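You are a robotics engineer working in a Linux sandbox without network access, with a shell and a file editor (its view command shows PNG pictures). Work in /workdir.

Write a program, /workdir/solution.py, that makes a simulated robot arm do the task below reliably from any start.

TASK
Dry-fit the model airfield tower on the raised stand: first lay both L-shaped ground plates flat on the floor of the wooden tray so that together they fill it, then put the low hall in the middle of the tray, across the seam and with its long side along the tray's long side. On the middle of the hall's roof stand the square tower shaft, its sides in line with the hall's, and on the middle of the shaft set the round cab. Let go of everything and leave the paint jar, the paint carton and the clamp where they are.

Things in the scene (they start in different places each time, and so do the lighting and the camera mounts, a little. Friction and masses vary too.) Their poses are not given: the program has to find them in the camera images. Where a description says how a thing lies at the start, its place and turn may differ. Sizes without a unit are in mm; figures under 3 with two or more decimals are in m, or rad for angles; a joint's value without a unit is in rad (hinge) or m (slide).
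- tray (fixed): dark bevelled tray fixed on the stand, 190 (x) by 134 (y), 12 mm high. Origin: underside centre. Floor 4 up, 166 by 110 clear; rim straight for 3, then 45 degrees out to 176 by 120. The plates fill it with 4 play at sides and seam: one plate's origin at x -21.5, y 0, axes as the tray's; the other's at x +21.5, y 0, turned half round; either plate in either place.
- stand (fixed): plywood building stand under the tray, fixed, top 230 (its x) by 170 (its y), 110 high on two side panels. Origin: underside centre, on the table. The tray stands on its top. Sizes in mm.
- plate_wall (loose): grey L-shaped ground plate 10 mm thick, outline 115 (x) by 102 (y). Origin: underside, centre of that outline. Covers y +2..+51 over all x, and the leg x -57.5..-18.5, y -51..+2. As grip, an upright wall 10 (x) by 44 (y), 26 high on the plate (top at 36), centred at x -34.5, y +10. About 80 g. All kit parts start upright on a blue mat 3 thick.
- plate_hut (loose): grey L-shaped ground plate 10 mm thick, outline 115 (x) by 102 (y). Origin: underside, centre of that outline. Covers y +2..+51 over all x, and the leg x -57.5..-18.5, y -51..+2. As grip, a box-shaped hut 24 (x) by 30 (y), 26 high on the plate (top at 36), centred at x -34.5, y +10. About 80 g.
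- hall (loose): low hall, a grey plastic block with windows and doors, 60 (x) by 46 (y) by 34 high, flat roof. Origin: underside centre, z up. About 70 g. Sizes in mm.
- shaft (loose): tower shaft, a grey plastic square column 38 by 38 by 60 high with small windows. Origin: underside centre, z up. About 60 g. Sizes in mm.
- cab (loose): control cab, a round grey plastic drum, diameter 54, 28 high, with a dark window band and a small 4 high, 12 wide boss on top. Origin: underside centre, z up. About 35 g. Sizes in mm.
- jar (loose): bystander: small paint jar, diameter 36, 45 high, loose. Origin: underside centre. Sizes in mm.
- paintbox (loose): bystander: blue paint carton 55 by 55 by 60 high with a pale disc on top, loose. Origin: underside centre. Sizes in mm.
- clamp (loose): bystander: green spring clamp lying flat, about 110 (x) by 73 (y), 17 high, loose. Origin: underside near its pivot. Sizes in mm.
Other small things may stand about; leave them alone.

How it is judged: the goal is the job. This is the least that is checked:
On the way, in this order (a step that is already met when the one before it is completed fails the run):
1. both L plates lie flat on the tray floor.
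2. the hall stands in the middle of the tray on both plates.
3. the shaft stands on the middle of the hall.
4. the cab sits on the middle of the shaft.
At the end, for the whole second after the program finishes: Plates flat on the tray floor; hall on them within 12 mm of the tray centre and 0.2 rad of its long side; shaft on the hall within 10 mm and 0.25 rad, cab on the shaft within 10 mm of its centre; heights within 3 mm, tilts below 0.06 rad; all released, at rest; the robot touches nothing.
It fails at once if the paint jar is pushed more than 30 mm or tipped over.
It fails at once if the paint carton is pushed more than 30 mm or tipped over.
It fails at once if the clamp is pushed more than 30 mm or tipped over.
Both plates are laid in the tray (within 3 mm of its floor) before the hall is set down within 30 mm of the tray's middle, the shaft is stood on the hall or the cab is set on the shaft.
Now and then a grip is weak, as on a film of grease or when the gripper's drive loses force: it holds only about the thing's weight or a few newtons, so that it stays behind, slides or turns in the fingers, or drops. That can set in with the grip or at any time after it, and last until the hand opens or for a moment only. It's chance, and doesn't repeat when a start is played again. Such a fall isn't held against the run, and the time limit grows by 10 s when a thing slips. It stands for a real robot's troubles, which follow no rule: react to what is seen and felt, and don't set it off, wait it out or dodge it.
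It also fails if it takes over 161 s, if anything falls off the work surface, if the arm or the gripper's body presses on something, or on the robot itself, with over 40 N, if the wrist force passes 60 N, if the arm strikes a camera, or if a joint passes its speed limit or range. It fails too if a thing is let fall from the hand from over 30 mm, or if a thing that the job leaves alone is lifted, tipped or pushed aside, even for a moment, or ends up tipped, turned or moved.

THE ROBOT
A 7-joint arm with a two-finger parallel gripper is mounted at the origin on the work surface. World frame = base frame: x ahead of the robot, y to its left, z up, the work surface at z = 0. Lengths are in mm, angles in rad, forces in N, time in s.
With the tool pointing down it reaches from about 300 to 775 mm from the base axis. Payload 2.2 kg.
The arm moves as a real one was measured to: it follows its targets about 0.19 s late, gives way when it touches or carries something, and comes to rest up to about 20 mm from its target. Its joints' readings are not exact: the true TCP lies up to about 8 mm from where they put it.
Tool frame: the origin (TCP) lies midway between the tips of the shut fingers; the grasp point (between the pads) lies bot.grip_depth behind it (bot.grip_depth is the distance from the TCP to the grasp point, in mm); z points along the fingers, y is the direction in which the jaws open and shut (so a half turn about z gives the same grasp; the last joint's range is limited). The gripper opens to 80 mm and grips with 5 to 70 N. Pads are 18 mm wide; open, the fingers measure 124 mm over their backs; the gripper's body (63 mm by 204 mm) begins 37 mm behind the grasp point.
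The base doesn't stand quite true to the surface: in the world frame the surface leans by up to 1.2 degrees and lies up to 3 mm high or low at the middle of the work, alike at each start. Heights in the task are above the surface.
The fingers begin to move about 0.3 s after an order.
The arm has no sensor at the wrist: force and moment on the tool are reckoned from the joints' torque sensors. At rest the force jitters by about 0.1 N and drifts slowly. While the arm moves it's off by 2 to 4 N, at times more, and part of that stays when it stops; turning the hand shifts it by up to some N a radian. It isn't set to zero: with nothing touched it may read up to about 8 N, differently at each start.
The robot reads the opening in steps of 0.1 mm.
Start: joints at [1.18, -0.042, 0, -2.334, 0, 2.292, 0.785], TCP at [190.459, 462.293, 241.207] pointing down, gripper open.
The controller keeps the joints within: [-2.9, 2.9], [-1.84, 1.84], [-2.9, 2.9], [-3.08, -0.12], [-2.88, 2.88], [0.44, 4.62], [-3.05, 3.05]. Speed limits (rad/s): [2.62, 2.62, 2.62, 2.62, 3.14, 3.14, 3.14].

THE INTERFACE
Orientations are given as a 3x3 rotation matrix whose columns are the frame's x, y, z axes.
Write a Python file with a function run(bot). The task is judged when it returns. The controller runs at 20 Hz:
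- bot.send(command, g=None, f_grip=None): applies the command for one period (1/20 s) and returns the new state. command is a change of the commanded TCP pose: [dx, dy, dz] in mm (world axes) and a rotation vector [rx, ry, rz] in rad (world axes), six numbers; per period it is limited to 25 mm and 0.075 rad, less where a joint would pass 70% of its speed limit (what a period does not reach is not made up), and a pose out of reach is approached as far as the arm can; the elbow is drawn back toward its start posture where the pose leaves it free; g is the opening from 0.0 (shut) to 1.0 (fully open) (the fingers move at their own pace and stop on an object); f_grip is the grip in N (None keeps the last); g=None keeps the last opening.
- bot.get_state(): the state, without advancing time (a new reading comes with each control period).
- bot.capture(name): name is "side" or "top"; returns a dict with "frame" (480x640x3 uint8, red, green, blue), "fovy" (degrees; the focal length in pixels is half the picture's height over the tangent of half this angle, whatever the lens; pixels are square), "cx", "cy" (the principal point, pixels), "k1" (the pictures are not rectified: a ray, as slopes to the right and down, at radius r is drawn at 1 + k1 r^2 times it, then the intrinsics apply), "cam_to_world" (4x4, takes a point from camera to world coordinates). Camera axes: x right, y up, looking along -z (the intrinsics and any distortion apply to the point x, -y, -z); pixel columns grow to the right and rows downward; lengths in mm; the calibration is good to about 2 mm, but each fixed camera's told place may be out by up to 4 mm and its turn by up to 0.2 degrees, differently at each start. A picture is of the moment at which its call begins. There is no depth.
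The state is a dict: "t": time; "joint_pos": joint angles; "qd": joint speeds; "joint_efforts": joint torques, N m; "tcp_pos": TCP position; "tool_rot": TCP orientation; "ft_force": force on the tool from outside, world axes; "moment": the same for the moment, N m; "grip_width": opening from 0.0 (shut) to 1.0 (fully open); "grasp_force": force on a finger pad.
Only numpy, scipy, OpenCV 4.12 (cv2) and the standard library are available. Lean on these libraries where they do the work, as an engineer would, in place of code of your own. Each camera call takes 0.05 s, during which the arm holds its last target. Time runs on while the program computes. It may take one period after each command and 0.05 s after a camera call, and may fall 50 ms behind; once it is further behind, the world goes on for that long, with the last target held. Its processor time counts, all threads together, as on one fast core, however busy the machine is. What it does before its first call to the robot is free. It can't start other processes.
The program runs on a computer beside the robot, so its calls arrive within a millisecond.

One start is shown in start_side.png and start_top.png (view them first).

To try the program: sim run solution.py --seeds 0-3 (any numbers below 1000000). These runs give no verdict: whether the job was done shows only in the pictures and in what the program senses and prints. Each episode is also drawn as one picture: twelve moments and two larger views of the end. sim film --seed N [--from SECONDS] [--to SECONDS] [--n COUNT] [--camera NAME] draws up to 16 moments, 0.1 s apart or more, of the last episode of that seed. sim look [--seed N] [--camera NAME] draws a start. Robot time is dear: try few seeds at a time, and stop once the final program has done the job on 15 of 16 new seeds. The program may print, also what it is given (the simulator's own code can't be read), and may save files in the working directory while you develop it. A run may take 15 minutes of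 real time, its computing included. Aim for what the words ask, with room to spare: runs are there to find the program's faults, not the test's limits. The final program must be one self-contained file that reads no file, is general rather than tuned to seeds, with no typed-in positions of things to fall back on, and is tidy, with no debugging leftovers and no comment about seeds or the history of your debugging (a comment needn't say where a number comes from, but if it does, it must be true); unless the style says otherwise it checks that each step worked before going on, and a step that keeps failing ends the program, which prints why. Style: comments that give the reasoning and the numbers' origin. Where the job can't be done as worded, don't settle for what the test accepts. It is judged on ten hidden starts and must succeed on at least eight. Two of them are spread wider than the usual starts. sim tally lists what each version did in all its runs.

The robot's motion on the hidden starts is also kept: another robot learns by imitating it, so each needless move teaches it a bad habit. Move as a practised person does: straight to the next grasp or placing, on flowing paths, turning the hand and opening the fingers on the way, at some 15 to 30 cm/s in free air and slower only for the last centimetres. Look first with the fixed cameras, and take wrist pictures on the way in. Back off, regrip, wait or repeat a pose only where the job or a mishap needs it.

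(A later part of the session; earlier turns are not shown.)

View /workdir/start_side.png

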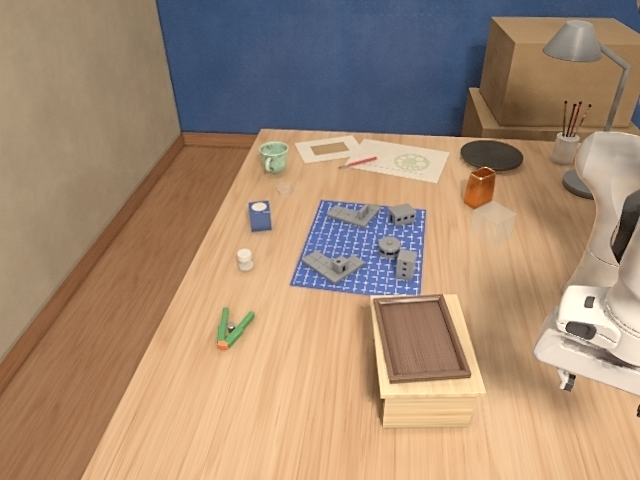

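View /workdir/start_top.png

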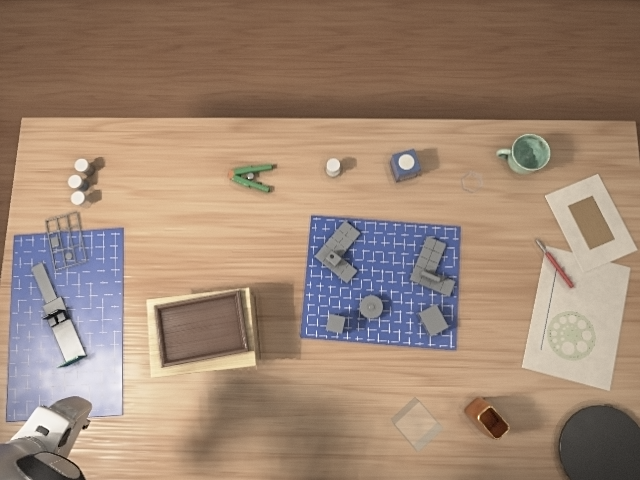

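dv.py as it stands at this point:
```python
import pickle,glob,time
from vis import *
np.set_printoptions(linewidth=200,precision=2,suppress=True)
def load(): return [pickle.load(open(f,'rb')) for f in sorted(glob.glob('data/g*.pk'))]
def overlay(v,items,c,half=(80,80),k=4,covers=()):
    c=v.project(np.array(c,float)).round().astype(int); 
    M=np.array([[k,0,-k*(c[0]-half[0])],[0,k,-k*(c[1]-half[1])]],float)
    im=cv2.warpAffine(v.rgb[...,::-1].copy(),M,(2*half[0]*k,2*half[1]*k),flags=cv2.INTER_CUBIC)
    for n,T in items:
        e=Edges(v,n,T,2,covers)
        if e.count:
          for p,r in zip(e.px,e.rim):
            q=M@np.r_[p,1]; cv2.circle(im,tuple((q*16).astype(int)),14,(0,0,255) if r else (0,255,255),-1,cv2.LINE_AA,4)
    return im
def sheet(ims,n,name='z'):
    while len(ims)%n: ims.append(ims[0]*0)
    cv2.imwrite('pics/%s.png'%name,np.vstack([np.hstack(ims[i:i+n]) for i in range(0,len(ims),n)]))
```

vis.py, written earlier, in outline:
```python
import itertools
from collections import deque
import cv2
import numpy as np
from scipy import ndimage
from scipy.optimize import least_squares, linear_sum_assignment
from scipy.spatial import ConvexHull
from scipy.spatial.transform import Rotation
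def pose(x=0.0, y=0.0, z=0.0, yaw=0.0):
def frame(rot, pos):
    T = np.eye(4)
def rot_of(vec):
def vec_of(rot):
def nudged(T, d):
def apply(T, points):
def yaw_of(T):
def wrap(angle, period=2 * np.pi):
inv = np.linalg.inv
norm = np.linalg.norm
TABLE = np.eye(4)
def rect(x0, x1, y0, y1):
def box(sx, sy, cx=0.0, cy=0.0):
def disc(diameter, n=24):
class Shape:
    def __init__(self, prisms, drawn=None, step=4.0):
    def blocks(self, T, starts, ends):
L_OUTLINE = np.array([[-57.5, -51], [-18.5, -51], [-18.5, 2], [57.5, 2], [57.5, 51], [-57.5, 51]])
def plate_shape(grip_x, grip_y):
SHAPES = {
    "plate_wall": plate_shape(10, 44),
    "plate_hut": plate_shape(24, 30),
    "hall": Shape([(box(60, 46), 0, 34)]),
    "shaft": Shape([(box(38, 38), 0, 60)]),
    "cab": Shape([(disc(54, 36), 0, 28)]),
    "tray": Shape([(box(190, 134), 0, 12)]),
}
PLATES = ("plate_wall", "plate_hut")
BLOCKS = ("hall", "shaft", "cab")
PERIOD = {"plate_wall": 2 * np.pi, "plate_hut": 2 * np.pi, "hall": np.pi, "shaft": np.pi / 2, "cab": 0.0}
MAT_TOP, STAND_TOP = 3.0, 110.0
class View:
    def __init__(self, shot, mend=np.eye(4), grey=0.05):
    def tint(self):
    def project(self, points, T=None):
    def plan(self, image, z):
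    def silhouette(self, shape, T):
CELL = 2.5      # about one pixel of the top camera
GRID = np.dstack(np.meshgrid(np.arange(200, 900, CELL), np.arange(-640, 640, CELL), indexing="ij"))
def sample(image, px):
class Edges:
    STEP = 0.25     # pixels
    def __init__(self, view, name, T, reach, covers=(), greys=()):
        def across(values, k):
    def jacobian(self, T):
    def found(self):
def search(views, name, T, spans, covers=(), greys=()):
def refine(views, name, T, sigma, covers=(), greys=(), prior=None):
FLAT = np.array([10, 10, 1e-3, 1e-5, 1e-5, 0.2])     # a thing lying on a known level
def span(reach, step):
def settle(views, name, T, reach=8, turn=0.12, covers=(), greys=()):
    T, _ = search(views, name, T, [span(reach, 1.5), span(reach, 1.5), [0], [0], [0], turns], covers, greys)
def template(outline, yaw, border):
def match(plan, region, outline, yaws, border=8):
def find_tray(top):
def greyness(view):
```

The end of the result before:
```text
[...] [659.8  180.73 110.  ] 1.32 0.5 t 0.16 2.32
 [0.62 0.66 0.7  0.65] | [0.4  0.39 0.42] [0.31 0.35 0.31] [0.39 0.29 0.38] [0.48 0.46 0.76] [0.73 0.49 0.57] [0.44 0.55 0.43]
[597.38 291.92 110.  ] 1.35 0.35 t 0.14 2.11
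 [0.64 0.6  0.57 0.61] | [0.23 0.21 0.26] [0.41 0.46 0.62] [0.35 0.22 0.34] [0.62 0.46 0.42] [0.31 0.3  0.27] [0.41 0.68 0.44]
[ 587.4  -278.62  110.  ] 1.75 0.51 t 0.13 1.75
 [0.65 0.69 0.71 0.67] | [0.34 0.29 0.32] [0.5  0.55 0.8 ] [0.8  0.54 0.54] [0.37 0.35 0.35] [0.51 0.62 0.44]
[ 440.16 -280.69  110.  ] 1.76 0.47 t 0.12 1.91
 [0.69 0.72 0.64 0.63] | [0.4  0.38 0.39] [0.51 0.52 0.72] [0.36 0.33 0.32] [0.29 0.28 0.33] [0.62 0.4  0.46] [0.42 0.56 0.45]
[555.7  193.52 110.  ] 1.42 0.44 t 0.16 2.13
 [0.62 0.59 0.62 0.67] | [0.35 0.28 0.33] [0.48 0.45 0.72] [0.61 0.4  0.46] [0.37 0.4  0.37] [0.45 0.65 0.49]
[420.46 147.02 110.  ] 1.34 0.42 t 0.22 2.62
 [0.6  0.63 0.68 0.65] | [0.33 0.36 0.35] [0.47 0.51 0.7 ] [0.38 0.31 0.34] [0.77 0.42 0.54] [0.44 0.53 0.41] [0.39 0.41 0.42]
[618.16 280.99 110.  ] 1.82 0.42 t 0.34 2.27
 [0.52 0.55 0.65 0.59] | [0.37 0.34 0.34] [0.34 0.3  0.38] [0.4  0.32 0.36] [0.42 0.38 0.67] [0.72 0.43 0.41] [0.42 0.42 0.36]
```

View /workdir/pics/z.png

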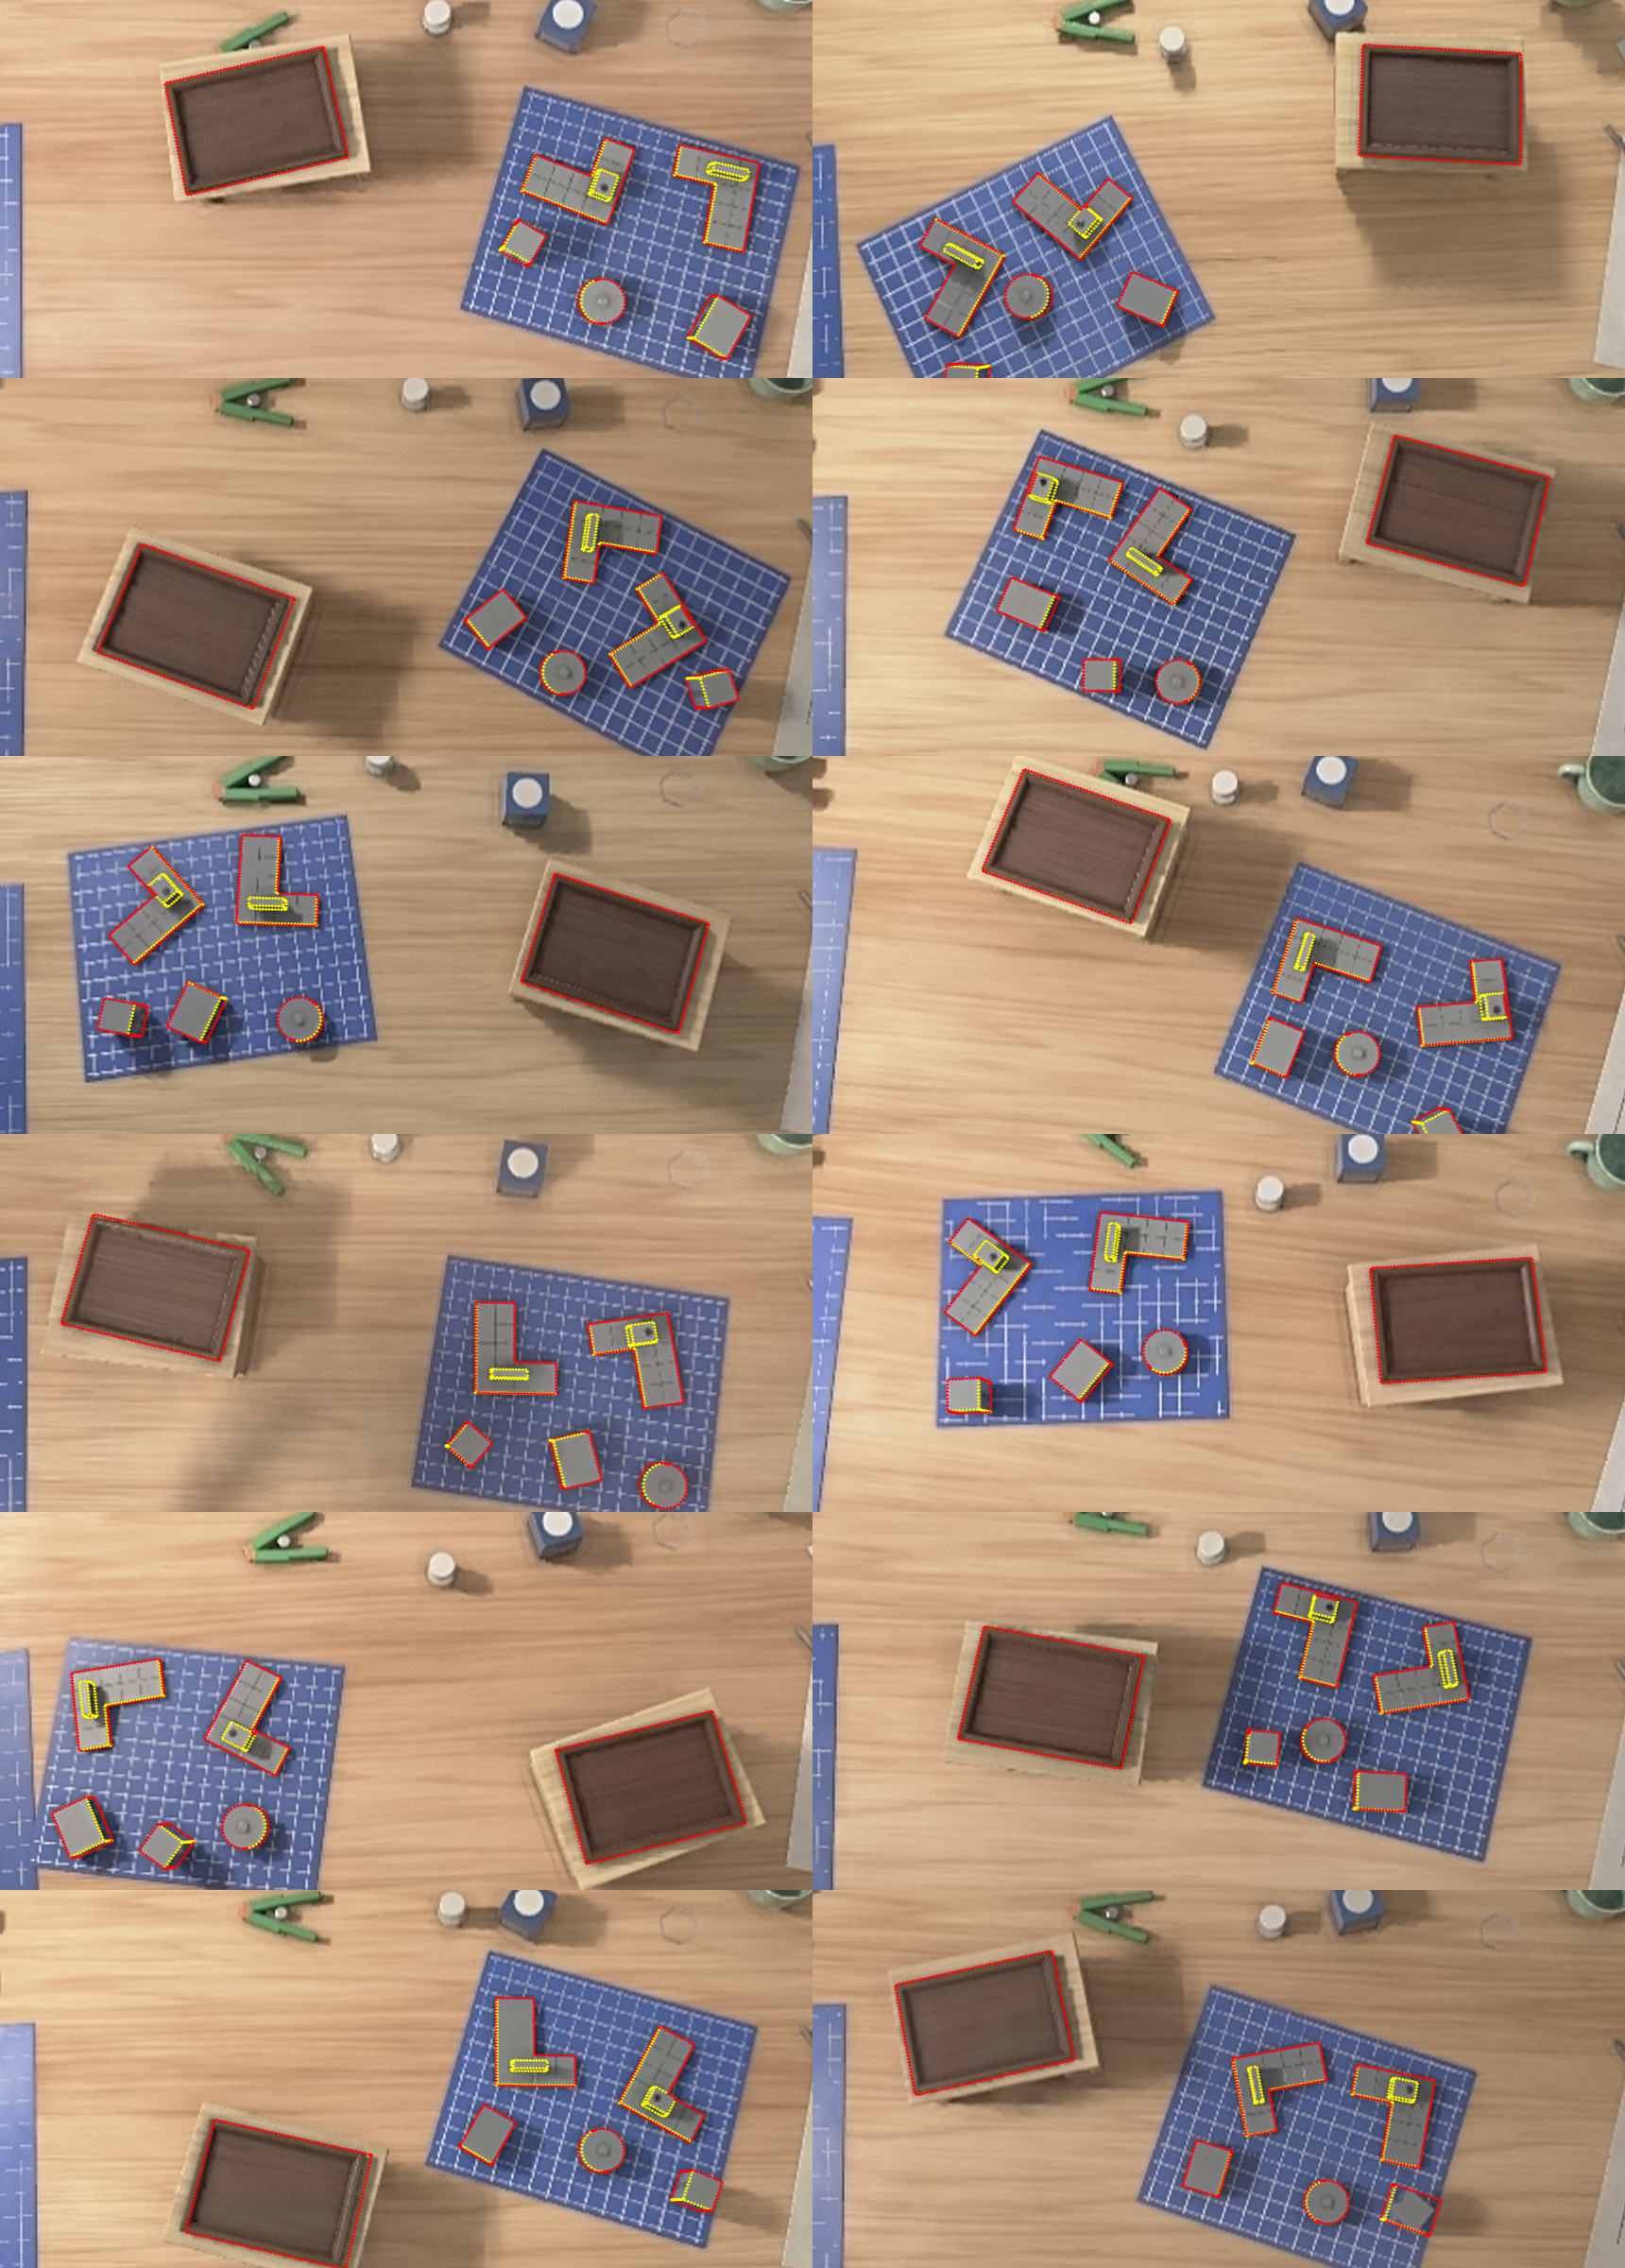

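```bash
cd /workdir; cat > t2.py <<'E'
from dv import *
import vis,os
D=load()
if not os.path.exists('init.pk'):
  out=[]
  for d in D:
    top,side=View(d['top'][0]),View(d['side'][0])
    T,s=find_tray(top); pl,sp=find_kit(top,side)
    it={'tray':T}
    for r in pl: i=np.argmax([f[1] for f in r]); it[PLATES[i]]=r[i][0]
    for i,n in enumerate(BLOCKS):
        b=max((r[i] for r in sp),key=lambda f:f[1])
        if b[1]>0.5: it[n]=b[0]
    out.append(it)
  pickle.dump(out,open('init.pk','wb'))
I=pickle.load(open('init.pk','rb'))
V=[[View(d['top'][0]),View(d['side'][0])] for d in D]
T0=[[v.T.copy() for v in vs] for vs in V]
C=np.zeros((len(D),2,6)); G=np.eye(4); piv=np.array([550,0,0.])
sig=np.r_[[2.5]*3,[0.002]*3]
for reach in (6,5,4,3,2,2,1.5,1.5,1.5,1.5):
    Hs=np.zeros((3,3)); gs=np.zeros(3); st=[]
    for k,(vs,it) in enumerate(zip(V,I)):
        names=list(it); n=15+3*len(names); rows=[];off=[];tr=[]
        for c,v in enumerate(vs):
            v.T=inv(G)@nudged(T0[k][c],C[k,c])
            for j,nm in enumerate(names):
                e=Edges(v,nm,it[nm],reach,greys=[(SHAPES[o],it[o]) for o in names if o!=nm and o!='tray'],covers=[(Shape([(box(230,170),-110,0)]),it['tray'])] if nm!='tray' else [])
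                if not e.count: continue
                J=e.jacobian(it[nm]); P=apply(it[nm],e.local); R=np.zeros((e.count,n))
                R[:,15+3*j:18+3*j]=J[:,[0,1,5]]
                R[:,3+6*c:9+6*c]=-np.hstack([J[:,:3],np.cross(P-v.T[:3,3],J[:,:3])])
                R[:,0]=J[:,2]; R[:,1:3]=np.cross(P-piv,J[:,:3])[:,:2]
                o,t=e.found(); rows.append(R);off.append(o);tr.append(t)
        J=np.vstack(rows);o=np.hstack(off);t=np.hstack(tr)
        pr=np.r_[np.full(3,1e3),1/sig**2,1/sig**2,np.tile([1e-3,1e-3,1],len(names))]; pr[:3]=[1e-4,1,1]
        away=np.r_[0,0,0,C[k].ravel(),np.zeros(3*len(names))]
        d=np.zeros(n)
        for _ in range(6):
            w=0.5*t/(1+((o-J@d)/max(.6,reach/3))**2)
            H=J.T*w@J+np.diag(pr); g=J.T*w@o-pr*away; d=np.linalg.solve(H,g)
        A=inv(H[3:,3:]); Hs+=H[:3,:3]-H[:3,3:]@A@H[3:,:3]; gs+=g[:3]-H[:3,3:]@A@g[3:]; st.append((A,H,g,names))
    ds=np.linalg.solve(Hs,gs)
    for k,(A,H,g,names) in enumerate(st):
        d=A@(g[3:]-H[3:,:3]@ds); C[k]+=d[:12].reshape(2,6)
        for j,nm in enumerate(names): I[k][nm]=nudged(I[k][nm],np.r_[d[12+3*j:14+3*j],0,0,0,d[14+3*j]])
    G=G@pose(*piv)@frame(rot_of([ds[1],ds[2],0]),[0,0,ds[0]])@pose(*-piv)
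    print(apply(G,piv),np.degrees(vec_of(G[:3,:3])),np.sqrt(np.diag(inv(Hs)))*[1,57,57])
print(C.reshape(-1,12)*np.tile([1,1,1,57,57,57],2))
ims=[]
for k in range(6):
    for c,v in enumerate(V[k]): v.T=inv(G)@nudged(T0[k][c],C[k,c])
    it=list(I[k].items())
    for v in V[k]:
        ims+=[overlay(v,it,I[k]['tray'][:3,3],(65,50),4),overlay(v,it,np.mean([T[:3,3] for n,T in it[1:]],0),(65,50),4)]
sheet(ims,4)
E
python3 t2.py
```

View /workdir/pics/z.png

```text
[550.    0.   -4.1] [0.05 0.9  0.  ] [0.88 0.06 0.09]
[550.     0.    -4.28] [0.05 1.   0.  ] [0.88 0.06 0.09]
[550.     0.    -4.25] [ 0.07  0.99 -0.  ] [0.89 0.06 0.09]
[550.01  -0.    -3.73] [ 0.07  0.97 -0.  ] [0.9  0.06 0.09]
[550.02  -0.    -2.95] [ 0.09  0.98 -0.  ] [0.91 0.06 0.09]
[550.02  -0.    -2.69] [ 0.1   0.97 -0.  ] [0.9  0.06 0.09]
[550.03  -0.    -2.44] [ 0.11  0.97 -0.  ] [0.9  0.06 0.09]
[550.03  -0.    -2.43] [ 0.11  0.98 -0.  ] [0.9  0.06 0.09]
[550.03  -0.    -2.41] [ 0.11  0.98 -0.  ] [0.9  0.06 0.09]
[550.03  -0.    -2.44] [ 0.11  0.98 -0.  ] [0.9  0.06 0.09]
[[-1.66 -2.13 -0.42 -0.1   0.06  0.03  1.66  2.13  1.61 -0.01 -0.03  0.01]
 [ 0.74 -4.   -1.38 -0.23 -0.04  0.03 -0.74  4.    0.24 -0.1  -0.04 -0.06]
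 [ 0.6   1.48  2.23  0.08 -0.02 -0.04 -0.6  -1.48  1.13  0.12  0.02  0.02]
 [-0.48 -0.45 -0.24 -0.01  0.03  0.02  0.48  0.45 -1.69  0.1  -0.01 -0.01]
 [ 0.12 -1.81  0.13 -0.09  0.01  0.04 -0.12  1.81  0.1   0.02  0.   -0.05]
 [ 0.6  -0.94  0.72 -0.05 -0.04  0.08 -0.59  0.94  1.88  0.01 -0.02 -0.1 ]
 [ 0.3  -0.07 -0.55  0.   -0.01 -0.04 -0.3   0.07 -1.53  0.08  0.02  0.03]
 [ 0.77 -0.82  0.69 -0.04 -0.03  0.01 -0.77  0.82 -0.2   0.05  0.01 -0.04]
 [-1.43 -1.   -1.61 -0.05  0.07  0.14  1.43  1.    0.44 -0.13 -0.06 -0.1 ]
 [-0.84 -1.55 -1.24 -0.08  0.04  0.01  0.84  1.55 -1.32  0.12 -0.    0.01]
 [ 2.39 -0.04  1.56 -0.   -0.07 -0.12 -2.39  0.05 -0.59  0.13  0.13  0.04]
 [-0.46  0.19  0.02  0.    0.02  0.05  0.46 -0.19  0.03  0.01 -0.06 -0.04]]
```

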